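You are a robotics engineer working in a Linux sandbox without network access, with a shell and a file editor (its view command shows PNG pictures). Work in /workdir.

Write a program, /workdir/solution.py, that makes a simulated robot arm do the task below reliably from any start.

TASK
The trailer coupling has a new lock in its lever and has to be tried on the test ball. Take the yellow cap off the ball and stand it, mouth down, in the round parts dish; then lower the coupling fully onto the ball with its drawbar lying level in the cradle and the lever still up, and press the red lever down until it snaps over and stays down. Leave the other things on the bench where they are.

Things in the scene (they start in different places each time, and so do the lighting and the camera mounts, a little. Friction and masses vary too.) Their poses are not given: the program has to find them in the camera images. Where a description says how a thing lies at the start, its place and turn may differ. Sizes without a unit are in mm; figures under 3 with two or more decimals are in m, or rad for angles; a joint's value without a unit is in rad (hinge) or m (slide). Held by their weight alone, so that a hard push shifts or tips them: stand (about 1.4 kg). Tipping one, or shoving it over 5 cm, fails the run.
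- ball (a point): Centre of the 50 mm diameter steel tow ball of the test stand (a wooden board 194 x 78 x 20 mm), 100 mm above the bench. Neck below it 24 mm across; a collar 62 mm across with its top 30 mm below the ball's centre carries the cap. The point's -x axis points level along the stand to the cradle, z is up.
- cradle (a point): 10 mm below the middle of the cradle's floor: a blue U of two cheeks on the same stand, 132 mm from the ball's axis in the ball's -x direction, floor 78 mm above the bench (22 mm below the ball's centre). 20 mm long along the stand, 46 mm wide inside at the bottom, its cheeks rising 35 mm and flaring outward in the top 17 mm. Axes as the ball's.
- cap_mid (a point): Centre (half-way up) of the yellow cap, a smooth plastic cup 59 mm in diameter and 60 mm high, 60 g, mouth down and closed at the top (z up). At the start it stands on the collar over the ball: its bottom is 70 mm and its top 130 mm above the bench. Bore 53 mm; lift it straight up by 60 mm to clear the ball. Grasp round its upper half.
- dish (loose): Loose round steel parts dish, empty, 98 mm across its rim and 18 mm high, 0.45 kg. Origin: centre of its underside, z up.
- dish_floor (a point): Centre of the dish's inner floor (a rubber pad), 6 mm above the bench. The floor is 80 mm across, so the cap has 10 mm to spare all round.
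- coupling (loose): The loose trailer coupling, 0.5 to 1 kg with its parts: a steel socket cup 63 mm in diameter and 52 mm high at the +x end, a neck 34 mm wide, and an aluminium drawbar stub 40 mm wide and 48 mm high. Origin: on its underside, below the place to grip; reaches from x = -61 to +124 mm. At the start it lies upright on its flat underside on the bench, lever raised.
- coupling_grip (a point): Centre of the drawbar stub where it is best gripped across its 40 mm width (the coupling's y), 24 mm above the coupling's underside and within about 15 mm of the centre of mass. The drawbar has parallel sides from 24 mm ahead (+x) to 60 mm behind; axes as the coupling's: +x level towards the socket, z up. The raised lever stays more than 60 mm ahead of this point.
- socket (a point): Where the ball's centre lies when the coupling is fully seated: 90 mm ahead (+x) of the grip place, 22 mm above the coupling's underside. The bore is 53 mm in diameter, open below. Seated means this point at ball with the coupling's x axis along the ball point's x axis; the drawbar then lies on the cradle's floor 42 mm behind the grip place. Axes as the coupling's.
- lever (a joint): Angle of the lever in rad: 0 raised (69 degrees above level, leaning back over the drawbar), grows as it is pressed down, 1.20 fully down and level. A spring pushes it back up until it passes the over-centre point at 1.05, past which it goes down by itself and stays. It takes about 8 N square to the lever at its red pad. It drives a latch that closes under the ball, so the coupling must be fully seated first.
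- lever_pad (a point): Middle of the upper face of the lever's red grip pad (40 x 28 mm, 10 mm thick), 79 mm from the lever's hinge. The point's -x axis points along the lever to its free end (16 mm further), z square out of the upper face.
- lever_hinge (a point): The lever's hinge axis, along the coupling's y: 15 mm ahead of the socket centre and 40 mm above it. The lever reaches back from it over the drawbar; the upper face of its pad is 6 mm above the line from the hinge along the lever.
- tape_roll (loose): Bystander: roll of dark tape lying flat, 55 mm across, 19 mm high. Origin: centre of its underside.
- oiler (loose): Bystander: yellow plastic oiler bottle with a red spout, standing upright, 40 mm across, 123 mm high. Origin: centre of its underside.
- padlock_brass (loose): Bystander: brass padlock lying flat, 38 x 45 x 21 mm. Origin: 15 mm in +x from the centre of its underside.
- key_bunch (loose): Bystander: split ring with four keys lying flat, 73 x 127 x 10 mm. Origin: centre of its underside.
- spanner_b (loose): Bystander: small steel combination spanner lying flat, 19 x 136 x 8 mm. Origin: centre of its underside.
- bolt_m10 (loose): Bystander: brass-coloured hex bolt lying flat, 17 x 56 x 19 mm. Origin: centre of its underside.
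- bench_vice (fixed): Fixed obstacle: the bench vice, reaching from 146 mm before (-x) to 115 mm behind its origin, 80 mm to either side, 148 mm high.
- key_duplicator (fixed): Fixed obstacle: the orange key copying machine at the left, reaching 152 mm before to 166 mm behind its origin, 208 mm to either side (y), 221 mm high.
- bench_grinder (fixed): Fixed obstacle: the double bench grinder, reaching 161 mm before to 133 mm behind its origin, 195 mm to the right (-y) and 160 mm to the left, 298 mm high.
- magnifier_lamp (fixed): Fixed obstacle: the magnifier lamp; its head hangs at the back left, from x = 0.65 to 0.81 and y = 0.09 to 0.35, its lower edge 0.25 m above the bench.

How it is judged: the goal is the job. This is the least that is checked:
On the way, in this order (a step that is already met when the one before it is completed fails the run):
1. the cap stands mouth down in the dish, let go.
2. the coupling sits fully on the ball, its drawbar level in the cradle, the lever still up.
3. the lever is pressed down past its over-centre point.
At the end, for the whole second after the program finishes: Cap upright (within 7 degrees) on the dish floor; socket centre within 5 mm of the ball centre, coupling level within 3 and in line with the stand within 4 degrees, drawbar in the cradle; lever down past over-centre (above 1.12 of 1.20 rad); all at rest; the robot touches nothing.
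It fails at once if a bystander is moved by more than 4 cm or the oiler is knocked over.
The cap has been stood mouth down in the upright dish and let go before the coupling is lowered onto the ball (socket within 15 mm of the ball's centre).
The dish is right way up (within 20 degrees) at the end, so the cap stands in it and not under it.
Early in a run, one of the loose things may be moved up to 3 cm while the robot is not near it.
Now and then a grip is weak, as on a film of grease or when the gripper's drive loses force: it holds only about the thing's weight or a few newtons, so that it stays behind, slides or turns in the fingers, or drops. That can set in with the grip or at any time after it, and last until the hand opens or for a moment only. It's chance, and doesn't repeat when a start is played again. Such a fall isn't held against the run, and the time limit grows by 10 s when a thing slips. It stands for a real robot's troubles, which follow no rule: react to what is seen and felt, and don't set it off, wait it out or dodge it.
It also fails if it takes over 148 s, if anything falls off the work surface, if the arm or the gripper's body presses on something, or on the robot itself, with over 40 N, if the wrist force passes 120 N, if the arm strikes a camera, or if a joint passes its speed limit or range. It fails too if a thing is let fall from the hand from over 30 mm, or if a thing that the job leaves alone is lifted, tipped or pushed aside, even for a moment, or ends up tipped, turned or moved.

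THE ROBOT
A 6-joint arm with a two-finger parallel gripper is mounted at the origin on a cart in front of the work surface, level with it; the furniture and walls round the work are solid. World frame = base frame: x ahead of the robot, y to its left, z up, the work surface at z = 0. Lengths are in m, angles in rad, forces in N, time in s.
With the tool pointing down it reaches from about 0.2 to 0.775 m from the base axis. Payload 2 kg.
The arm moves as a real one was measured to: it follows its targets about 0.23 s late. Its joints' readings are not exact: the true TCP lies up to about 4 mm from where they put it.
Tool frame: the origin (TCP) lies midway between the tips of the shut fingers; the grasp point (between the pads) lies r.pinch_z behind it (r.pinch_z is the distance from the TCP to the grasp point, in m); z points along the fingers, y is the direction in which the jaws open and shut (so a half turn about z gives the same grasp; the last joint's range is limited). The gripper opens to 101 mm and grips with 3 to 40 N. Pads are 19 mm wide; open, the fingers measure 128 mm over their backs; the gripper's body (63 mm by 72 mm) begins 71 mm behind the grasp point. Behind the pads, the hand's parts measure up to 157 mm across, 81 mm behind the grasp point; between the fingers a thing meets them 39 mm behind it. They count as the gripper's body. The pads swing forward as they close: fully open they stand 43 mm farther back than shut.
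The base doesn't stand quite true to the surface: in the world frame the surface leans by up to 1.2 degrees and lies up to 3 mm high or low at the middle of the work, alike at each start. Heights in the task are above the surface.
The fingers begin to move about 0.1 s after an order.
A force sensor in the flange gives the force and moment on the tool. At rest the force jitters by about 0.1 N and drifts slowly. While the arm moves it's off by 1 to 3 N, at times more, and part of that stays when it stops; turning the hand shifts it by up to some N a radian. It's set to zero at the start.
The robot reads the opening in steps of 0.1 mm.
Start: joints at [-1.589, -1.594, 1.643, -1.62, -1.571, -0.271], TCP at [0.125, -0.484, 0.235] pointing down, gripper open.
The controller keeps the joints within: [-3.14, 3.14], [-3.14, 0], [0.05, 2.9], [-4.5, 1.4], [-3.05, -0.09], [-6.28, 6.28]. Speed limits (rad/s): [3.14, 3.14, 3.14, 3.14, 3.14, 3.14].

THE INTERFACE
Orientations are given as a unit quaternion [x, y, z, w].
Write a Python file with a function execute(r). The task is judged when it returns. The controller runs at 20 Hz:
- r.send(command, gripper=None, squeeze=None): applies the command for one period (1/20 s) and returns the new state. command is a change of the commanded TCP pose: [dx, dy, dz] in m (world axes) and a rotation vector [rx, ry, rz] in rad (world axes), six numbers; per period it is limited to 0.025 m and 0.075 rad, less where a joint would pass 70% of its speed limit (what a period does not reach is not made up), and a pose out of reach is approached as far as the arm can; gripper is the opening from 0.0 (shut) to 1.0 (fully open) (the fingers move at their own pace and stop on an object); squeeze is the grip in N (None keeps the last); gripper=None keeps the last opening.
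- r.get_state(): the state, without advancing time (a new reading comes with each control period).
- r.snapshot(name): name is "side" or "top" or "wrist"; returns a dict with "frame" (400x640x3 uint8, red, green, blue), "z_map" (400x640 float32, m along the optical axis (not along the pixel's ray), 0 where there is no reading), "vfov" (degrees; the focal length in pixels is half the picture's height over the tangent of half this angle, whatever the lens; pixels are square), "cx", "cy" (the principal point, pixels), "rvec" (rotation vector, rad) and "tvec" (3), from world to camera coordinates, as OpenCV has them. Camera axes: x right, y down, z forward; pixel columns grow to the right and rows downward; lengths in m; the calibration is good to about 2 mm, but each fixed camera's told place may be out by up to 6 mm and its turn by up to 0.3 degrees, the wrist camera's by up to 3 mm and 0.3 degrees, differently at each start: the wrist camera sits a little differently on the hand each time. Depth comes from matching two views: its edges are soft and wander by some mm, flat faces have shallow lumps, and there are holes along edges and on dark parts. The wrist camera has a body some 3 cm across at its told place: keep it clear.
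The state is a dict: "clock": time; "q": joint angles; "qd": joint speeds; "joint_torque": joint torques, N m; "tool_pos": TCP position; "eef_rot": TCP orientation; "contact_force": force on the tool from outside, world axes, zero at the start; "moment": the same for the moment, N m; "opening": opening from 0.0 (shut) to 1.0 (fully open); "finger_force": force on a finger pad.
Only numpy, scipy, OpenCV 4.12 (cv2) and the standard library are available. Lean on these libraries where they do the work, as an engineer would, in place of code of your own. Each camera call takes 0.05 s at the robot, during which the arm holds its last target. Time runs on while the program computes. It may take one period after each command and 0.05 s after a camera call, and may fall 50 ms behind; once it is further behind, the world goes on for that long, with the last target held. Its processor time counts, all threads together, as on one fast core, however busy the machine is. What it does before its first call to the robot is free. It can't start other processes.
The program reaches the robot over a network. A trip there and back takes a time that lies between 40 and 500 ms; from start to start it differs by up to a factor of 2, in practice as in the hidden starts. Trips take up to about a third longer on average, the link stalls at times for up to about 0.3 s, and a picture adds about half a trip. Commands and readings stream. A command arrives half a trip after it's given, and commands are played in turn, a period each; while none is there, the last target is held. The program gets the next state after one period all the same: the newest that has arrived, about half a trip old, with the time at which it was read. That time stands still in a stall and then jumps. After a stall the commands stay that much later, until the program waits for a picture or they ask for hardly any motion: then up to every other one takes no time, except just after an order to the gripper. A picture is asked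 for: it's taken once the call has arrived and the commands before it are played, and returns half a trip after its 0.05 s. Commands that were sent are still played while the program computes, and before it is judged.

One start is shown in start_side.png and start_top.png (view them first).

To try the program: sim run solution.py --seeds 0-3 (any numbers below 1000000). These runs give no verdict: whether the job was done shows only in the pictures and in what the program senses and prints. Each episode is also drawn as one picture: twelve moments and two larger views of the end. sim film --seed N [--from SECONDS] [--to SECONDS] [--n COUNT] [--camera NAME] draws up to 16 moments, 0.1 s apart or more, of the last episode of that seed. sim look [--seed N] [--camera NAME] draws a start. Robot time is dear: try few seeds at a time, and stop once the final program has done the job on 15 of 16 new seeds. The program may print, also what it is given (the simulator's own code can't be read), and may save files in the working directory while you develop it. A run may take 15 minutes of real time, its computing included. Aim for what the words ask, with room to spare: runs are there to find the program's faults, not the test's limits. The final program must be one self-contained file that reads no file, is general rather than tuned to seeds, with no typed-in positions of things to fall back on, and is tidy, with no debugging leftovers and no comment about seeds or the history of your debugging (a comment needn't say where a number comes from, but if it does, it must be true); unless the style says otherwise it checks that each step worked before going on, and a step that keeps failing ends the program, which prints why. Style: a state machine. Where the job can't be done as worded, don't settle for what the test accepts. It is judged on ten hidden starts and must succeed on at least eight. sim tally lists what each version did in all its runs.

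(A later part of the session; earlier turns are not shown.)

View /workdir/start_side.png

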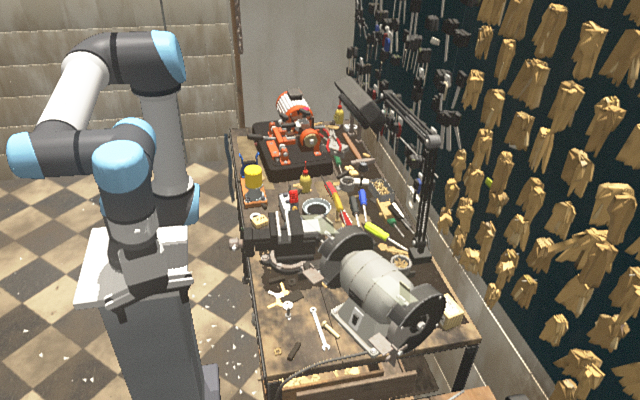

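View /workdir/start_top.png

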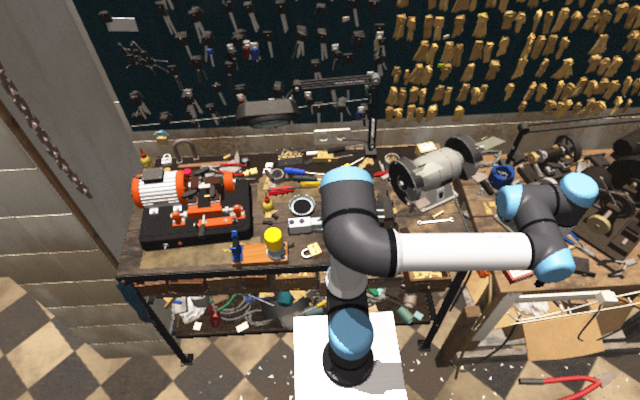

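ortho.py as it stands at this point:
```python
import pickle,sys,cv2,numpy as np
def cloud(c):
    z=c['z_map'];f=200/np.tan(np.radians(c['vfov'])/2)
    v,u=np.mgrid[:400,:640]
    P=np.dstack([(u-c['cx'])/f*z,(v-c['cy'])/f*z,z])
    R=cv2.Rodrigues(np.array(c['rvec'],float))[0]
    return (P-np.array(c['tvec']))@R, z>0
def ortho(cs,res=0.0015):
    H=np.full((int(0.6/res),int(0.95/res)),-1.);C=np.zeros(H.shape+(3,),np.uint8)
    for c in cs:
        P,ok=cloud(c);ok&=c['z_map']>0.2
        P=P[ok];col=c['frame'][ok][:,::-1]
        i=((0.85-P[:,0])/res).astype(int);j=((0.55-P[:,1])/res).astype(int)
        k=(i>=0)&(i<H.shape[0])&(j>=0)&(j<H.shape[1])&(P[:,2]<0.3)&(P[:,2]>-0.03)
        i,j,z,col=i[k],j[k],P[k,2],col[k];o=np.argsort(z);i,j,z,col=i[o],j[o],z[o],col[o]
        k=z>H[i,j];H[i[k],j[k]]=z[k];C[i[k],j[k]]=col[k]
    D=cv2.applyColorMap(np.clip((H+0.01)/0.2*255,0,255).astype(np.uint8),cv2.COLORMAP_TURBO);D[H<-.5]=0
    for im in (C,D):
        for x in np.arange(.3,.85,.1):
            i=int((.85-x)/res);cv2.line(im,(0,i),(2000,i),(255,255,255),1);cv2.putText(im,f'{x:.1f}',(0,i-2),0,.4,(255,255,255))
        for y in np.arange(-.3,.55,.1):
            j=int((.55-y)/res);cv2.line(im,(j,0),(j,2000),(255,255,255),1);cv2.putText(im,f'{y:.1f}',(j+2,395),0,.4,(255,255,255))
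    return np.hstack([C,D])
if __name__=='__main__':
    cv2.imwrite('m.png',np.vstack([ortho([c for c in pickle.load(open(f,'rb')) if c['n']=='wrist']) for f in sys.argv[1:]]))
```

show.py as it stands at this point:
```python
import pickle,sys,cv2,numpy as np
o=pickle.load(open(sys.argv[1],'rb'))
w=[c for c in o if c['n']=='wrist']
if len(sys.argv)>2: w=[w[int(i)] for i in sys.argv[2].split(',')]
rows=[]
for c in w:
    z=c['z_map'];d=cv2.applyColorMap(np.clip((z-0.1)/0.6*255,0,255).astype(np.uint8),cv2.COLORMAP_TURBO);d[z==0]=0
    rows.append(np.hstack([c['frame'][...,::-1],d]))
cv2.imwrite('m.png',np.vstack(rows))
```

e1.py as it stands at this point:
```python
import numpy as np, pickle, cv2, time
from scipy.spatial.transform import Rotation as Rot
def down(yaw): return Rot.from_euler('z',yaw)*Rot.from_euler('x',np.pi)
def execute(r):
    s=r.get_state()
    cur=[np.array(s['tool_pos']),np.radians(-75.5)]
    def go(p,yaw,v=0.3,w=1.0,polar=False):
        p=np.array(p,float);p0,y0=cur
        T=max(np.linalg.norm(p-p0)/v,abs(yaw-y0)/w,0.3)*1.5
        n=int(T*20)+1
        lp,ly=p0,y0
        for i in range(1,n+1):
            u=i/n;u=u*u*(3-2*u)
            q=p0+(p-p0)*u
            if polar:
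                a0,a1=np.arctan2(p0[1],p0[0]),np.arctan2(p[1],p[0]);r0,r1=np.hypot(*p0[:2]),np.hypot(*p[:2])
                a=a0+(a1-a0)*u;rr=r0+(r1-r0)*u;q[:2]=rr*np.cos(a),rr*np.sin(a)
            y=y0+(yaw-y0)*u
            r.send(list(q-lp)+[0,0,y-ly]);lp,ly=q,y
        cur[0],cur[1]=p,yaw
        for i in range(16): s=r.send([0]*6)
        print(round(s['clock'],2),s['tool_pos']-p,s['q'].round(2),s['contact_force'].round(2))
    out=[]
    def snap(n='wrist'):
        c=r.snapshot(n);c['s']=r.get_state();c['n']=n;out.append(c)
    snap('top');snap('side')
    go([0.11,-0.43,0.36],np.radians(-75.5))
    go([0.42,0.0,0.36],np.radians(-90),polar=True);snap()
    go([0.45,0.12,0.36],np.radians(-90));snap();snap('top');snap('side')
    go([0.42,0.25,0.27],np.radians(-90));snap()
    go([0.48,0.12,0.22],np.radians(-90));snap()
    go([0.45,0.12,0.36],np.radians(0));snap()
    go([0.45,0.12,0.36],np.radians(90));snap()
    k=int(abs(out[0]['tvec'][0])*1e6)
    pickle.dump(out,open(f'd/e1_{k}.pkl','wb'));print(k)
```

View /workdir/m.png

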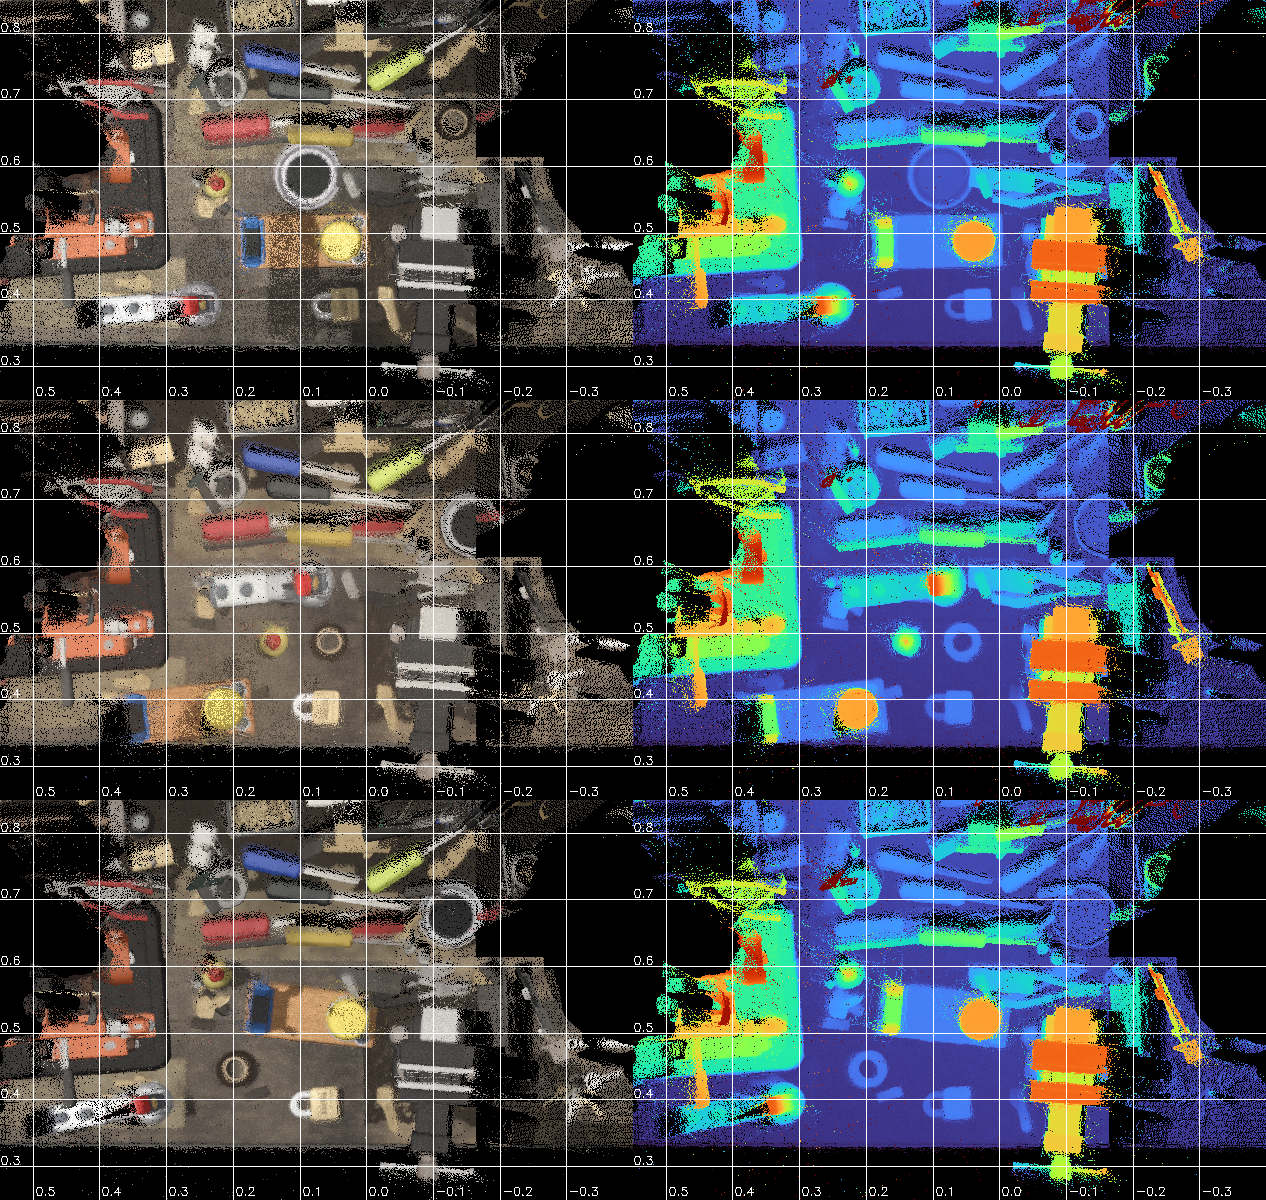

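```bash
cd /workdir; for s in $(seq 7 30); do sim look --seed $s --camera top >/dev/null; done; python3 -c "
import cv2,numpy as np
ims=[cv2.imread(f'pics/look_{s}.png') for s in range(7,31)]
ims=[cv2.resize(i[160:280,170:400],None,fx=1.8,fy=1.8,interpolation=cv2.INTER_CUBIC) for i in ims]
for s,i in zip(range(7,31),ims): cv2.putText(i,str(s),(3,20),0,.7,(0,255,0),2)
cv2.imwrite('m.png',np.vstack([np.hstack(ims[i:i+4]) for i in range(0,24,4)]))"
python3 - <<'E'
from ortho import *
from scipy.spatial.transform import Rotation as Rot
import glob
for f in glob.glob('d/e1_*'):
  o=pickle.load(open(f,'rb'))
  w=[c for c in o if c['n']=='wrist']
  for c in w[1:3]:
    s=c['s'];Rt=Rot.from_quat(s['eef_rot']).as_matrix();R=cv2.Rodrigues(np.array(c['rvec'],float))[0]
    print(((-R.T@c['tvec']-s['tool_pos'])@Rt*1000).round(1),Rot.from_matrix(Rt.T@R.T).as_euler('zyx',degrees=True).round(2),c['vfov'],c['cx'],c['cy'])
  P,ok=cloud(c);T=(P-s['tool_pos'])@Rt*1000
  T=T[ok&(c['z_map']<0.19)]
  for z in range(-140,-30,10):
    k=T[(T[:,2]>z)&(T[:,2]<z+10)]
    if len(k)>20: print(z,np.percentile(k[:,0],[1,50,99]).round(),np.percentile(k[:,1],[0.5,99.5]).round(), np.percentile(abs(k[:,1]),1).round())
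E
```

View /workdir/m.png

```text
[  94.    23.7 -173.1] [ 8.998e+01 -2.410e+01  3.000e-02] 63.10424103137727 314.28225789580574 200.19581239504504
[  94.    23.6 -173.1] [ 8.998e+01 -2.410e+01  3.000e-02] 63.10424103137727 314.28225789580574 200.19581239504504
-120 [ 7. 13. 15.] [-47.  43.] 0.0
-110 [-8. 10. 14.] [-74.  73.] 1.0
-100 [-8. 10. 14.] [-78.  76.] 1.0
-90 [1. 5. 9.] [-81.  77.] 10.0
-80 [-7.  6. 10.] [-81.  81.] 16.0
-70 [-15.   9.  11.] [-86.  67.] 33.0
-60 [-20.   8.  11.] [-92.  69.] 48.0
-50 [-29.   7.  11.] [-109.   70.] 49.0
-40 [-46.  -8.   5.] [-123.  109.] 47.0
[  94.    23.7 -173.1] [ 8.998e+01 -2.410e+01  3.000e-02] 63.10424103137727 314.28225789580574 200.19581239504504
[  94.    23.6 -173.1] [ 8.998e+01 -2.410e+01  3.000e-02] 63.10424103137727 314.28225789580574 200.19581239504504
-120 [ 8. 15. 16.] [-47.  47.] 0.0
-110 [-6. 11. 16.] [-73.  75.] 1.0
-100 [-6. 11. 15.] [-77.  79.] 2.0
-90 [2. 7. 9.] [-81.  81.] 10.0
-80 [-6.  8. 12.] [-78.  72.] 11.0
-70 [-17.  10.  12.] [-85.  98.] 31.0
-60 [-24.  10.  12.] [-97.  74.] 39.0
-50 [-33.   7.  12.] [-90.  80.] 47.0
-40 [-48.  -2.   6.] [-120.   79.] 8.0
[  94.    23.6 -173.1] [ 8.998e+01 -2.410e+01  3.000e-02] 63.10424103137727 314.28225789580574 200.19581239504504
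[  94.    23.6 -173.1] [ 8.998e+01 -2.410e+01  3.000e-02] 63.10424103137727 314.28225789580574 200.19581239504504
-120 [ 6. 12. 14.] [-41.  43.] 0.0
-110 [-9.  9. 13.] [-72.  75.] 1.0
-100 [-9.  9. 13.] [-77.  78.] 1.0
-90 [0. 4. 9.] [-84.  80.] 10.0
-80 [-8.  5.  9.] [-88.  77.] 14.0
-70 [-14.   8.  10.] [-80.  74.] 30.0
-60 [-25.   7.   9.] [-94.  84.] 37.0
-50 [-32.   5.   9.] [-98.  84.] 46.0
-40 [-46. -12.   5.] [-129.   99.] 51.0
```

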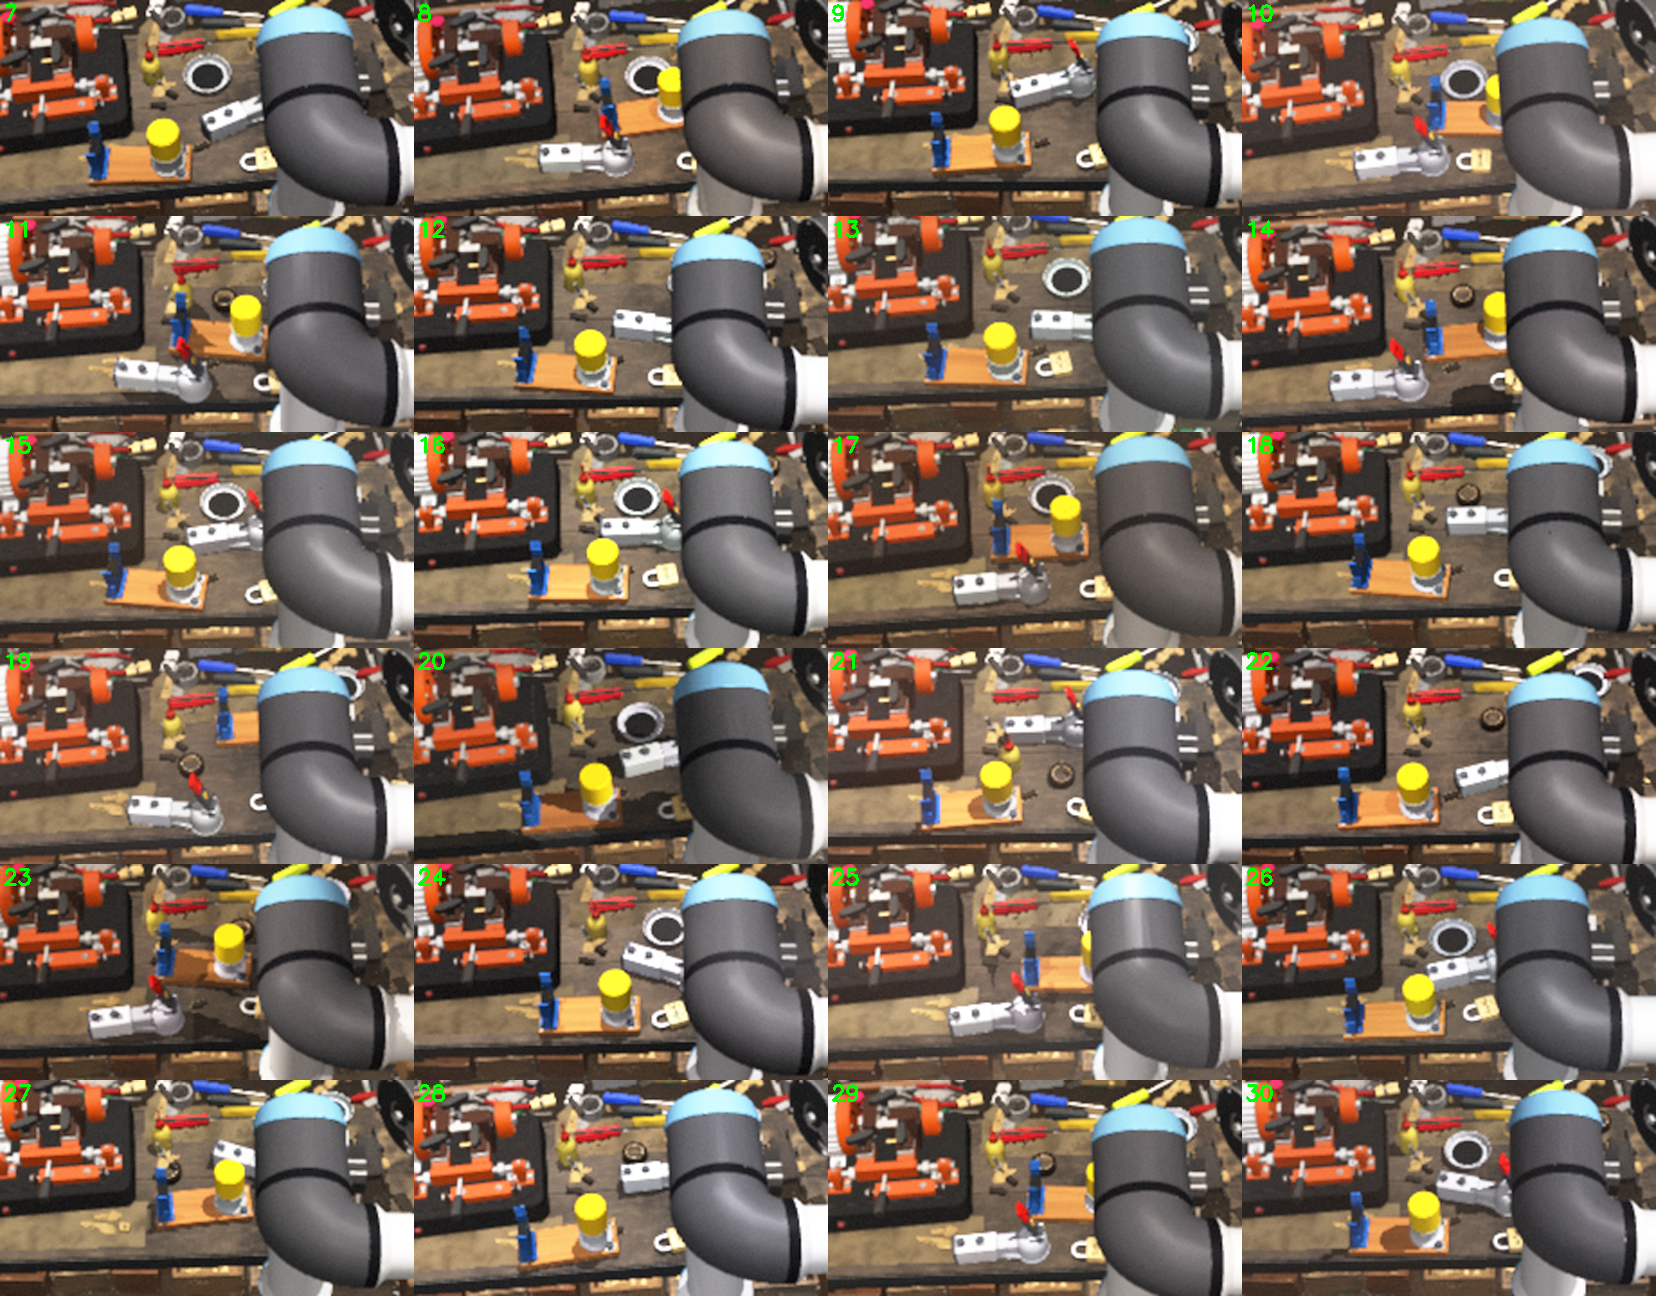

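```bash
cd /workdir; python3 - <<'E'
s=open('e1.py').read()
a=s.index("    snap('top');snap('side')\n"); b=s.index("    k=int")
s=s[:a]+'''    go([0.11,-0.43,0.33],np.radians(-75.5))
    for g in (1,0.75,0.6,0.4,0.0):
        for i in range(40):
            st=r.send([0]*6,gripper=g)
            if i%5==0 and g==0.6: print(st['clock'],st['opening'],st['finger_force'])
        print(g,st['opening'],st['finger_force'])
        snap();snap('side');snap('top')
    r.send([0]*6,gripper=1)
    go([0.50,-0.10,0.33],np.radians(90),polar=True);snap()
    go([0.48,0.12,0.33],np.radians(90));snap()
    go([0.42,0.32,0.30],np.radians(90));snap()
    go([0.38,0.33,0.17],np.radians(90));snap()
    go([0.38,0.28,0.17],np.radians(90));snap()
    go([0.38,0.28,0.25],np.radians(90))
    go([0.52,0.03,0.2],np.radians(90));snap()
'''+s[b:].replace('e1_','e2_')
open('e2.py','w').write(s)
E
sim run e2.py --seeds 2; python3 show.py d/e2_*.pkl 2,3,4,5; cp m.png m2.png;  python3 show.py d/e2_*.pkl 6,7,8,10
```

View /workdir/m2.png

View /workdir/m.png

```text
seed 2: ran (42.12 s)
  peaks (forces smoothed over 0.04 s; joint_speed as a share of its limit): {'wrist_N': 1.1, 'joint_speed': 0.23}
  printed:
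    1.2 [ 0.00028776 -0.00132439 -0.00189392] [-1.63 -1.71  1.51 -1.37 -1.57 -0.31] [-0.62 -0.28 -0.11]
    1 1.0003174603174603 0.0
    0.75 0.7502380952380951 0.0
    9.1 0.7502380952380951 0.0
    9.3333 0.7502380952380951 0.0
    9.6 0.7298511904761904 0.0
    9.825 0.599375 0.0
    10.0833 0.599375 0.0
    10.2917 0.599375 0.0
    10.6 0.599375 0.0
    10.8583 0.599375 0.0
    0.6 0.599375 0.0
    0.4 0.39958333333333335 0.0
    0.0 -0.0 0.0
    26.26 [-2.11206688e-04 -6.27179926e-04 -4.64473017e-06] [-0.46 -1.55  1.36 -1.38 -1.57 -2.03] [-2.33  0.59 -0.05]
    28.97 [ 1.32270773e-04 -1.05588030e-03  1.05017194e-06] [-0.03 -1.59  1.4  -1.38 -1.57 -1.6 ] [-2.11  1.04 -0.09]
    31.52 [ 0.00157345 -0.00494297  0.00073962] [ 0.38 -1.52  1.4  -1.45 -1.57 -1.19] [-1.77  1.16 -0.26]
    33.66 [ 0.00077715 -0.00010197  0.00222845] [ 0.44 -1.57  1.78 -1.78 -1.57 -1.13] [-1.89  1.04  0.66]
    35.65 [5.00854807e-05 1.09587380e-03 3.74078815e-05] [ 0.35 -1.64  1.86 -1.79 -1.57 -1.22] [-1.73  1.85  0.25]
    37.58 [ 1.71463794e-04  6.26148385e-05 -2.23262640e-03] [ 0.35 -1.66  1.68 -1.58 -1.57 -1.22] [-1.8   1.04  0.17]
    39.94 [-0.00067488  0.00127118  0.00021387] [-0.2  -1.54  1.67 -1.71 -1.57 -1.77] [-2.77  2.    0.09]
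    24538
seed 2 drawn, picture: /workdir/pics/film_5_2.png
1 run
```

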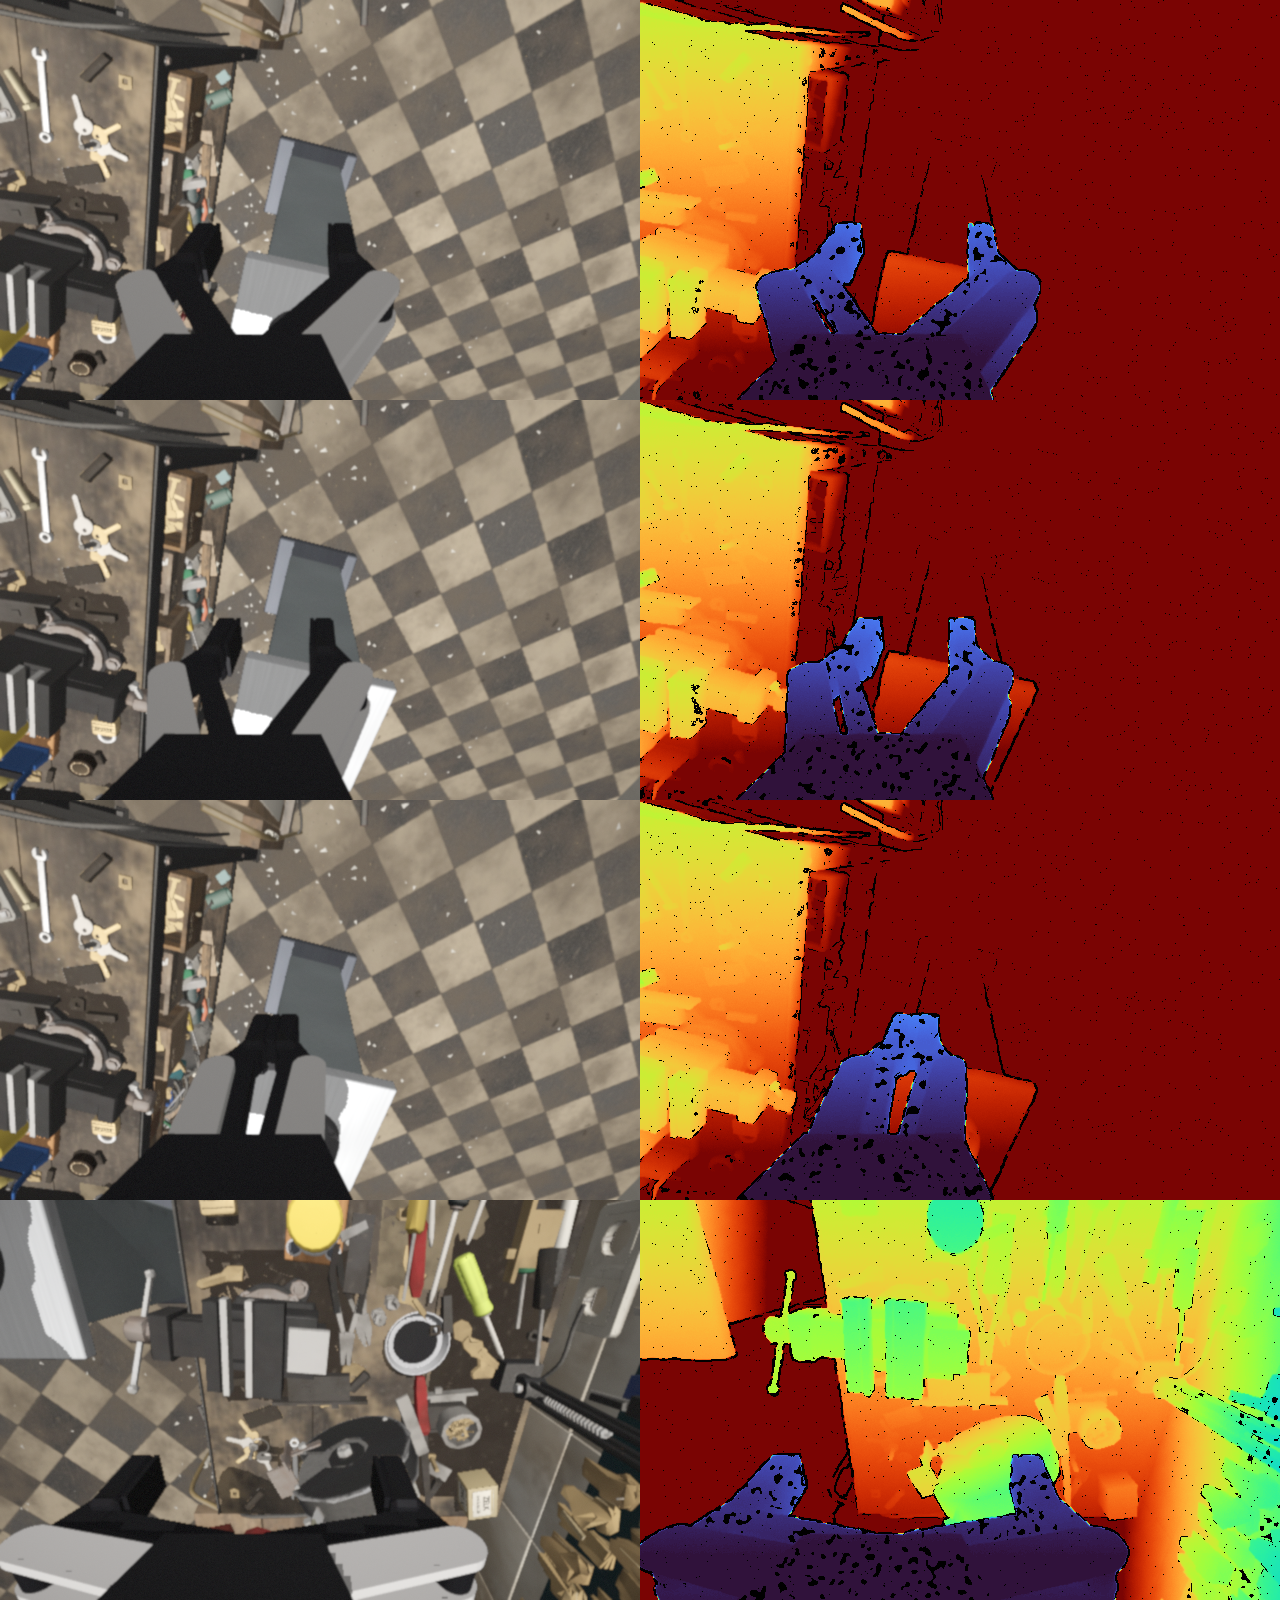

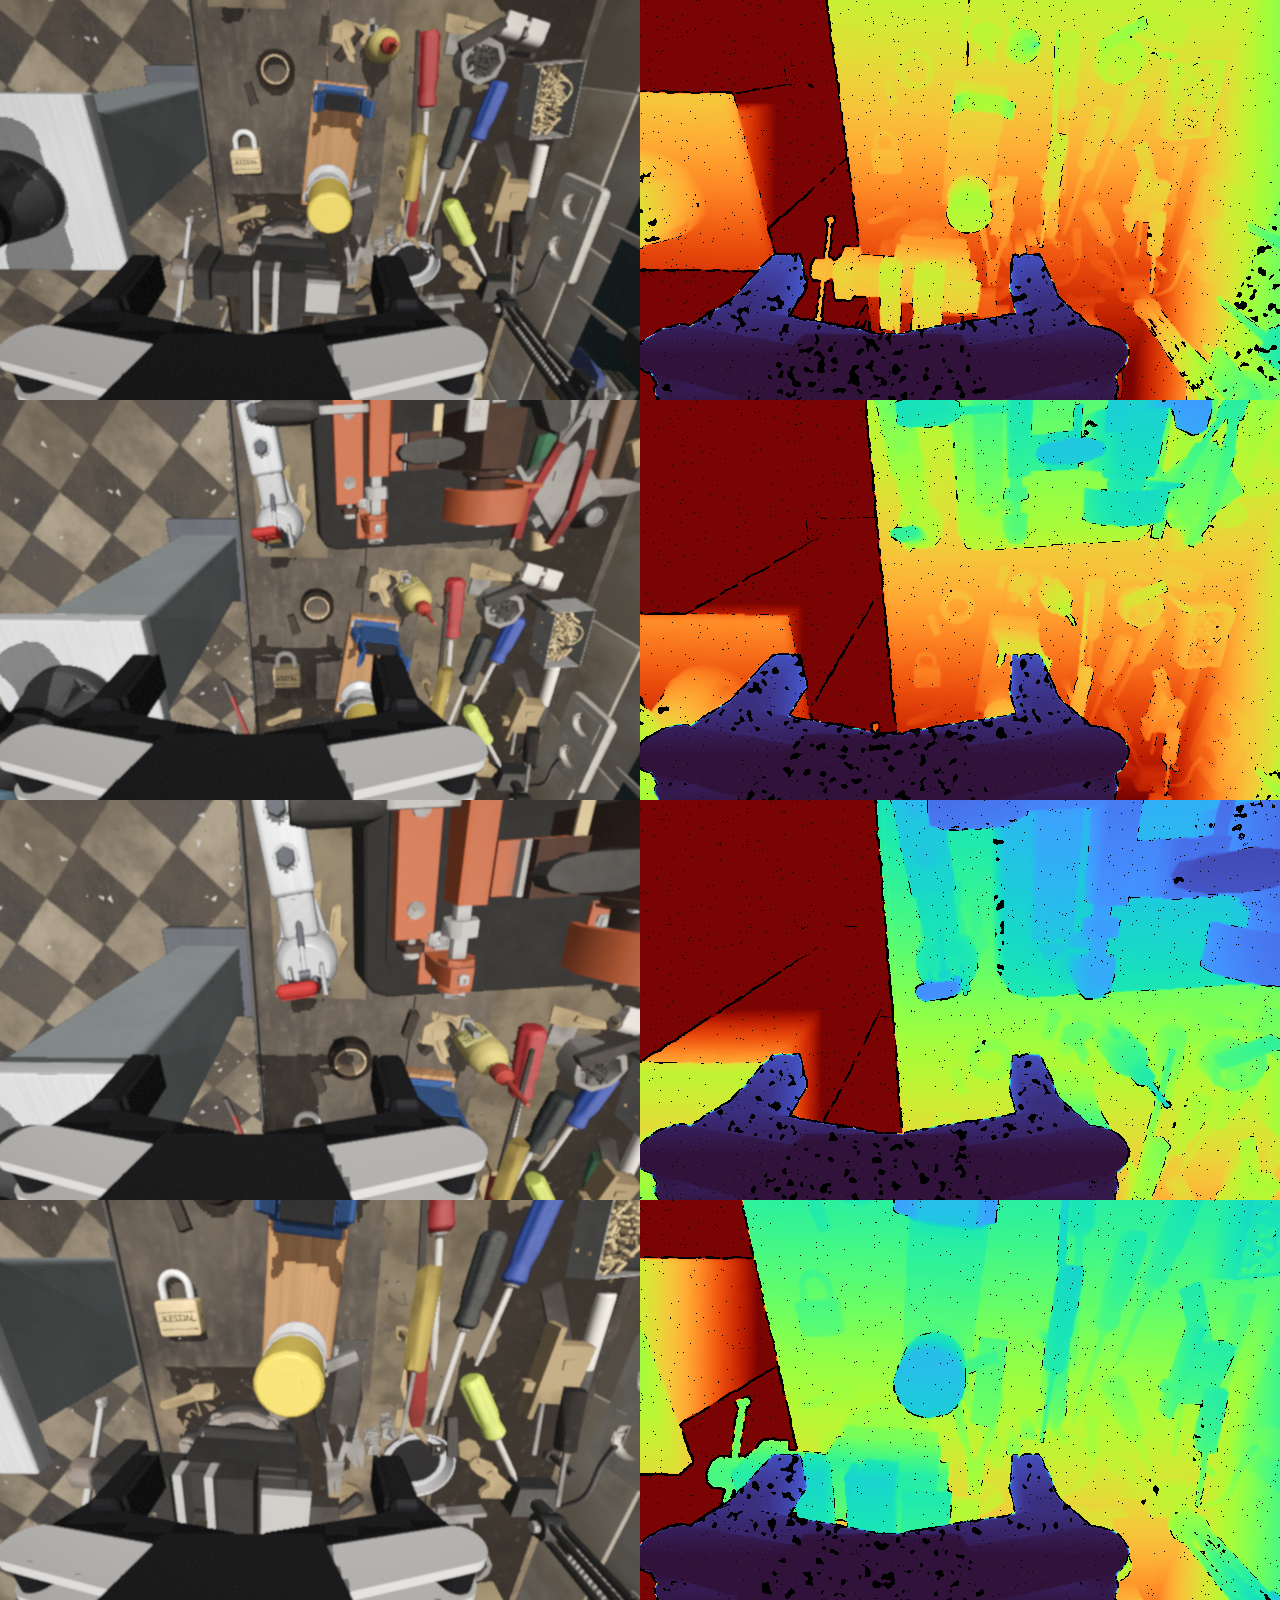

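```bash
cd /workdir; cat > plot.py <<'E'
import cv2,numpy as np
def plot(a,b,col,xr,yr,s,step,title=''):
    W,H=int((xr[1]-xr[0])*s),int((yr[1]-yr[0])*s);im=np.full((H,W,3),255,np.uint8)
    for x in np.arange(np.ceil(xr[0]/step)*step,xr[1],step):
        j=int((x-xr[0])*s);cv2.line(im,(j,0),(j,H),(220,220,220));cv2.putText(im,f'{x:g}',(j,H-2),0,.33,(0,0,0))
    for y in np.arange(np.ceil(yr[0]/step)*step,yr[1],step):
        i=int((yr[1]-y)*s);cv2.line(im,(0,i),(W,i),(220,220,220));cv2.putText(im,f'{y:g}',(0,i),0,.33,(0,0,0))
    j=((a-xr[0])*s).astype(int);i=((yr[1]-b)*s).astype(int);k=(j>=0)&(j<W)&(i>=0)&(i<H)
    im[i[k],j[k]]=col[k] if np.ndim(col)>1 else col
    cv2.putText(im,title,(30,15),0,.5,(0,0,255));return im
E
python3 - <<'E'
from ortho import *
from plot import *
from scipy.spatial.transform import Rotation as Rot
o=pickle.load(open('d/e2_24538.pkl','rb'))
w=[c for c in o if c['n']=='wrist']
rows=[]
for c in w[:5]:
    s=c['s'];Rt=Rot.from_quat(s['eef_rot']).as_matrix()
    P,ok=cloud(c);T=(P-s['tool_pos'])@Rt*1000;k=ok&(c['z_map']<0.22);T=T[k];col=c['frame'][k]
    rows.append(np.hstack([plot(T[:,1],-T[:,2],col,(-90,90),(-10,140),2.2,20,str(s['opening'])[:4]),plot(T[:,0],-T[:,2],col,(-40,50),(-10,140),2.2,20)]))
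rows.append(rows[0]*0+255)
cv2.imwrite('m.png',np.vstack([np.hstack(rows[i:i+2]) for i in (0,2,4)]))
Ps=[];C=[]
for c in o:
    if c['n']!='wrist':
        P,ok=cloud(c);Ps.append(P[ok]);C.append(c['frame'][ok][:,::-1])
P=np.vstack(Ps)*1000;C=np.vstack(C);k=(P[:,2]>160)&(P[:,0]>300)&(P[:,0]<900)&(abs(P[:,1])<600)&(P[:,2]<800);P=P[k];C=C[k]
cz=cv2.applyColorMap(np.clip((P[:,2]-160)/400*255,0,255).astype(np.uint8)[:,None],cv2.COLORMAP_TURBO)[:,0]
k=(P[:,1]>0)&(P[:,1]<370)
cv2.imwrite('m2.png',np.hstack([plot(-P[:,1],P[:,0],cz,(-550,500),(300,900),.9,100),plot(P[k,0],P[k,2],C[k],(300,900),(100,700),.9,50)]))
E
```

View /workdir/m.png

View /workdir/m2.png

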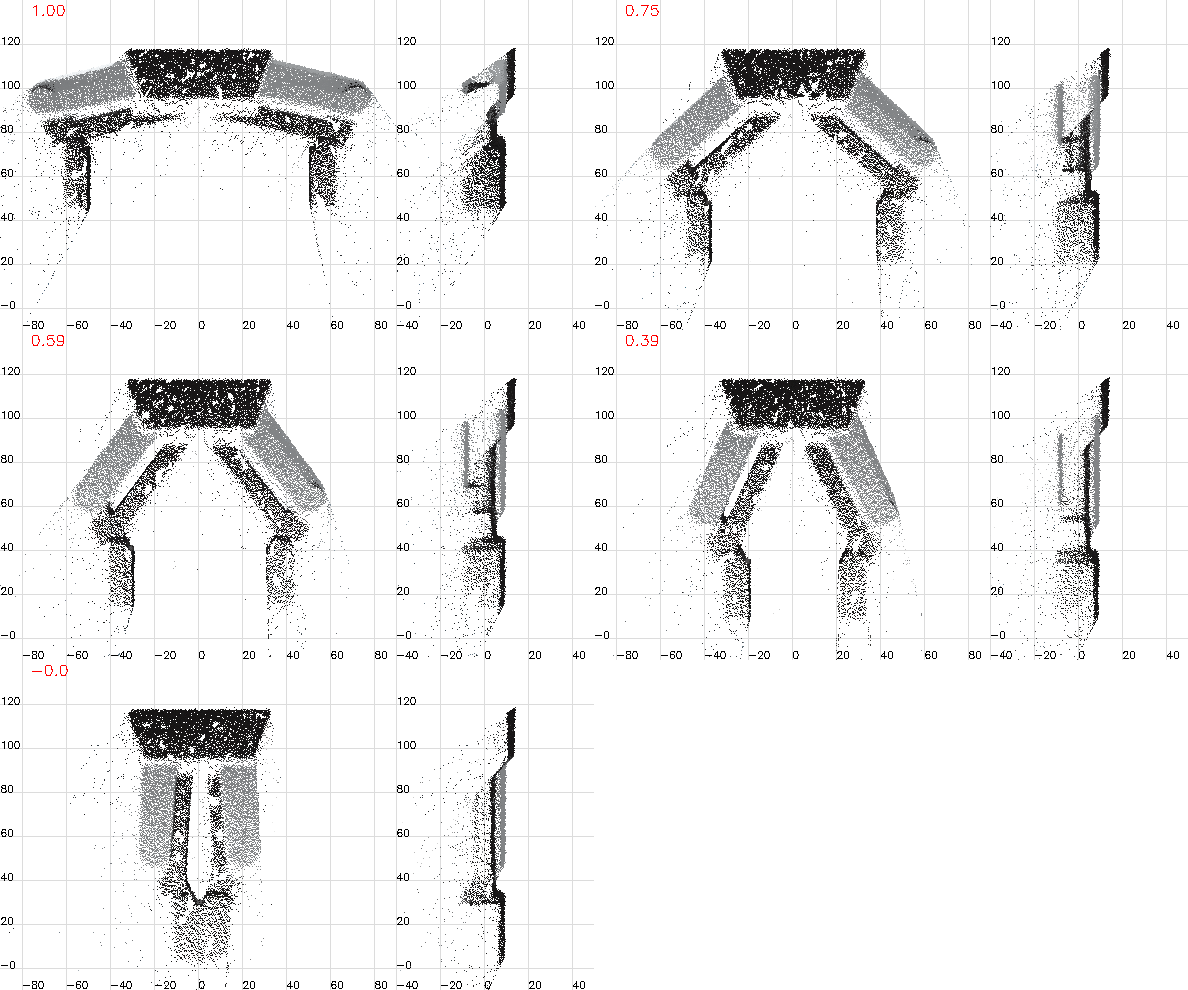

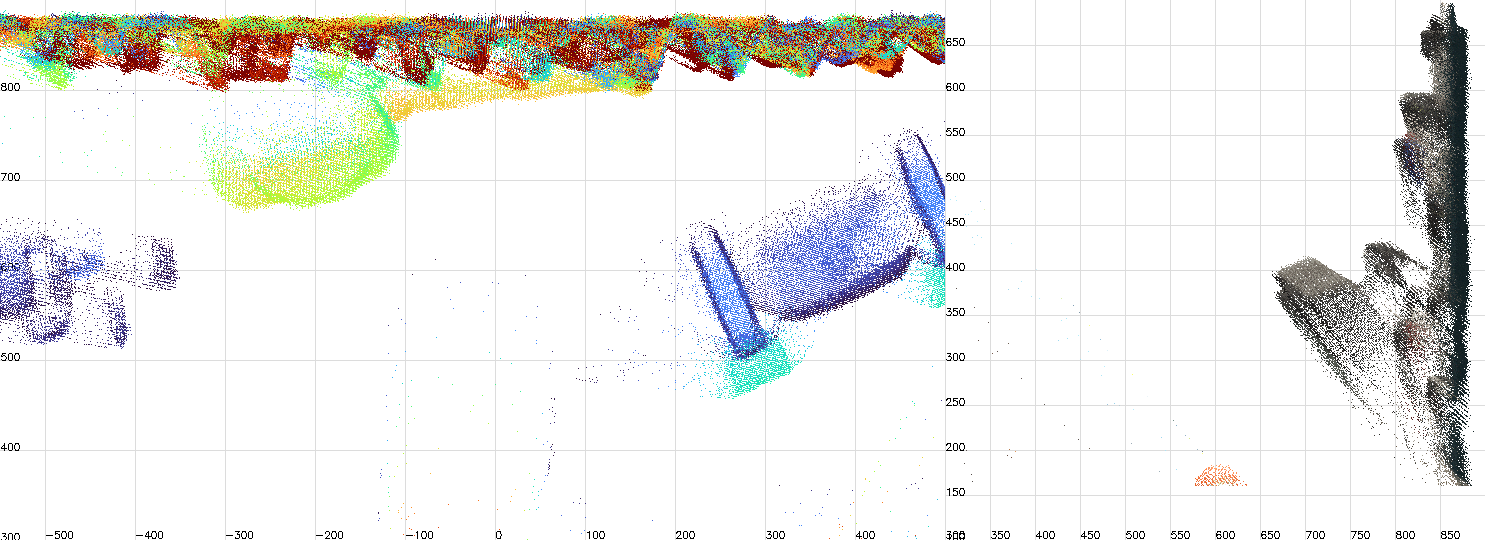

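```bash
cd /workdir; python3 - <<'E'
from ortho import *
from plot import *
import glob
for f in glob.glob('d/e[12]_*'):
  for c in pickle.load(open(f,'rb')):
    if c['n']!='wrist':continue
    P,ok=cloud(c);k=ok&(P[...,0]>.34)&(P[...,0]<.72)&(abs(P[...,1]-.15)<.35)&(abs(P[...,2])<.012);Q=P[k]
    if len(Q)<5000: continue
    A=np.c_[Q[:,0]-.5,Q[:,1]-.1,np.ones(len(Q))];m=np.ones(len(Q),bool)
    for t in (.005,.003,.002,.002,.0015,.0015):
        p=np.linalg.lstsq(A[m],Q[m,2],rcond=None)[0];m=abs(A@p-Q[:,2])<t
    print(f,c['s']['tool_pos'].round(2),np.degrees(p[:2]).round(2),(p[2]*1000).round(1),m.mean().round(2))
o=pickle.load(open('d/e1_83917.pkl','rb'));w=[c for c in o if c['n']=='wrist']
Ps=[];C=[]
for c in (w[2],w[3],w[5]):
    P,ok=cloud(c);Ps.append(P[ok]);C.append(c['frame'][ok][:,::-1])
P=np.vstack(Ps)*1000;C=np.vstack(C)
rows=[]
for ctr,yaw in (((566,168),-85),((387,305),-83)):
    a=np.radians(yaw);d=P[:,:2]-ctr;x=d@[np.cos(a),np.sin(a)];y=d@[-np.sin(a),np.cos(a)];z=P[:,2]
    k=(abs(y)<45)&(x>-90)&(x<140)&(z>8);o=np.flatnonzero(k);o=o[np.argsort(z[o])]
    cz=cv2.applyColorMap(np.clip(z[o]/150*255,0,255).astype(np.uint8)[:,None],cv2.COLORMAP_TURBO)[:,0]
    m=o[abs(y[o])<12];k=o[x[o]<20]
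    rows.append(np.hstack([plot(x[o],y[o],cz,(-90,140),(-85,85),2.5,20),plot(x[m],z[m],C[m]//2,(-90,140),(0,170),2.5,20),plot(y[k],z[k],C[k]//2,(-50,50),(0,170),2.5,20)]))
cv2.imwrite('m.png',np.vstack(rows))
E
```

View /workdir/m.png

```text
d/e1_83917.pkl [0.42 0.   0.36] [ 0.75 -0.26] 0.7 0.7
d/e1_83917.pkl [0.45 0.12 0.36] [ 0.76 -0.18] 0.4 0.75
d/e1_83917.pkl [0.42 0.25 0.27] [ 0.75 -0.04] 0.0 0.8
d/e1_83917.pkl [0.48 0.12 0.22] [ 0.77 -0.2 ] 0.2 0.82
d/e1_83917.pkl [0.45 0.12 0.36] [ 0.48 -0.11] 0.2 0.75
d/e1_83917.pkl [0.45 0.12 0.36] [ 0.55 -0.35] 0.2 0.73
d/e1_74151.pkl [ 0.42 -0.    0.36] [ 0.77 -0.22] 0.9 0.7
d/e1_74151.pkl [0.45 0.12 0.36] [ 0.81 -0.17] 0.5 0.7
d/e1_74151.pkl [0.42 0.25 0.27] [ 0.79 -0.04] 0.2 0.77
d/e1_74151.pkl [0.48 0.12 0.22] [ 0.81 -0.2 ] 0.4 0.74
d/e1_74151.pkl [0.45 0.12 0.36] [ 0.5  -0.07] 0.2 0.68
d/e1_74151.pkl [0.45 0.12 0.36] [ 0.48 -0.35] 0.2 0.7
d/e2_24538.pkl [ 0.11 -0.43  0.33] [ 0.37 -0.48] -2.2 0.63
d/e2_24538.pkl [ 0.11 -0.43  0.33] [ 0.4  -0.52] -2.2 0.64
d/e2_24538.pkl [ 0.11 -0.43  0.33] [ 0.43 -0.48] -2.1 0.65
d/e2_24538.pkl [ 0.11 -0.43  0.33] [ 0.42 -0.5 ] -2.2 0.66
d/e2_24538.pkl [ 0.5  -0.1   0.33] [ 0.75 -0.44] -0.4 0.67
d/e2_24538.pkl [0.48 0.12 0.33] [ 0.76 -0.28] 0.2 0.77
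d/e2_24538.pkl [0.42 0.32 0.3 ] [ 0.74 -0.12] 0.0 0.77
d/e2_24538.pkl [0.38 0.33 0.17] [ 0.75 -0.07] -0.1 0.81
d/e2_24538.pkl [0.38 0.28 0.17] [ 0.74 -0.12] 0.2 0.82
d/e2_24538.pkl [0.52 0.03 0.2 ] [ 0.75 -0.33] -0.3 0.82
d/e1_85581.pkl [ 0.42 -0.    0.36] [ 0.55 -0.32] 0.5 0.68
d/e1_85581.pkl [0.45 0.12 0.36] [ 0.52 -0.25] 0.4 0.77
d/e1_85581.pkl [0.42 0.25 0.27] [ 0.5  -0.12] -0.0 0.81
d/e1_85581.pkl [0.48 0.12 0.22] [ 0.53 -0.26] 0.1 0.84
d/e1_85581.pkl [0.45 0.12 0.36] [ 0.57 -0.36] 0.4 0.76
d/e1_85581.pkl [0.45 0.12 0.36] [ 0.78 -0.27] 0.5 0.74
```

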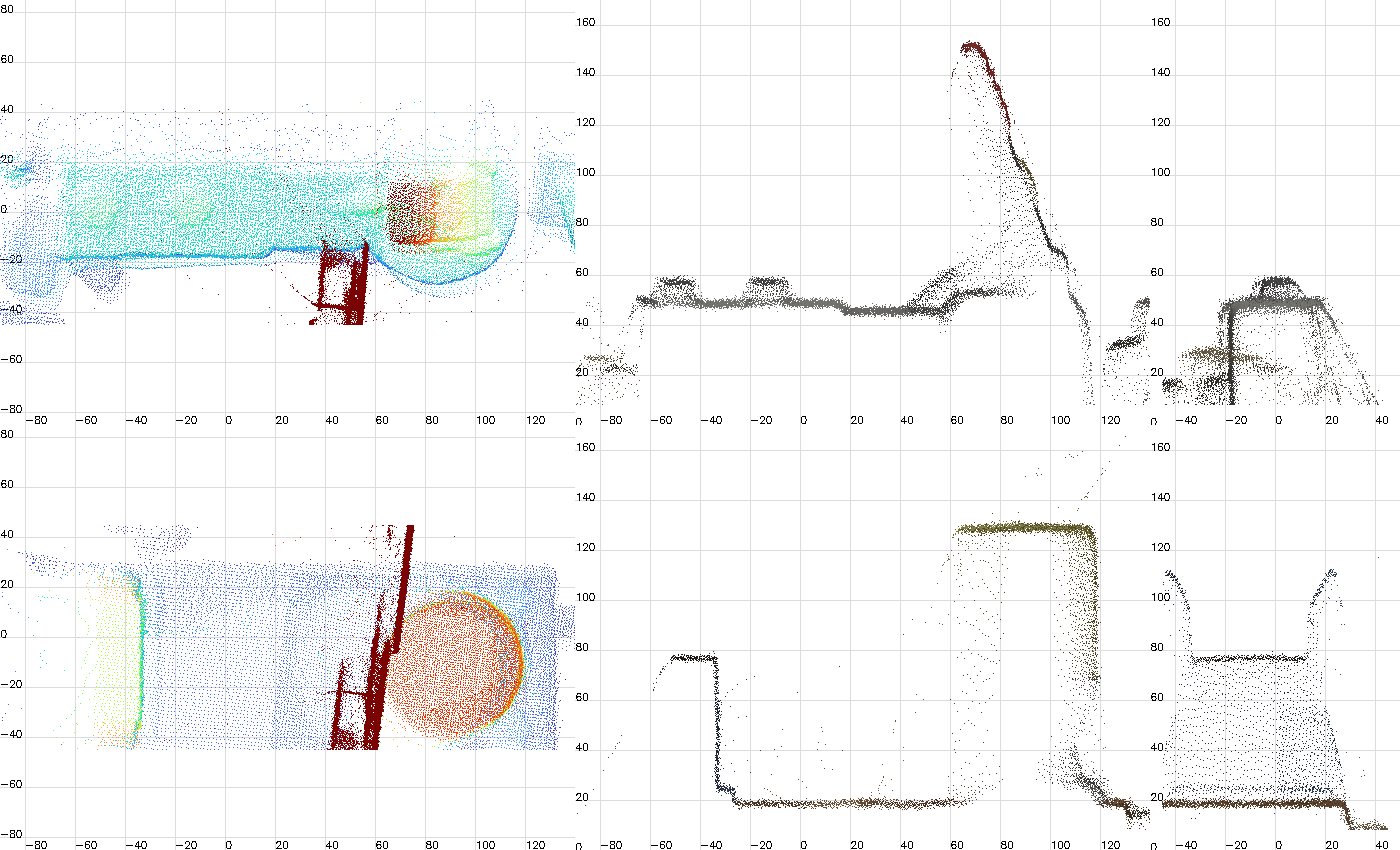

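```bash
cd /workdir; python3 - <<'E'
from ortho import *
from plot import *
from scipy.spatial.transform import Rotation as Rot
Ts=[];C=[];ims=[]
for f in ['d/e2_24538.pkl','d/e1_83917.pkl','d/e1_74151.pkl']:
  for c in pickle.load(open(f,'rb')):
    if c['n']=='wrist':continue
    s=c['s'];Rt=Rot.from_quat(s['eef_rot']).as_matrix()
    P,ok=cloud(c);z=c['z_map'];ok&=cv2.morphologyEx(z,cv2.MORPH_GRADIENT,np.ones((3,3)))<0.02
    T=(P-s['tool_pos'])@Rt*1000;k=ok&(abs(T[...,:2]).max(-1)<200)&(T[...,2]<20);Ts.append(T[k]);C.append(c['frame'][k][:,::-1])
T=np.vstack(Ts);C=np.vstack(C)
cv2.imwrite('m.png',np.hstack([plot(T[:,0],-T[:,2],C//2,(-150,150),(0,420),2,20),plot(T[:,1],-T[:,2],C//2,(-150,150),(0,420),2,20)]))
E
sim film --seed 2 --from 20 --to 40 --n 6 --camera side
```

View /workdir/m.png

```text
picture: /workdir/pics/part_0_2.png
```

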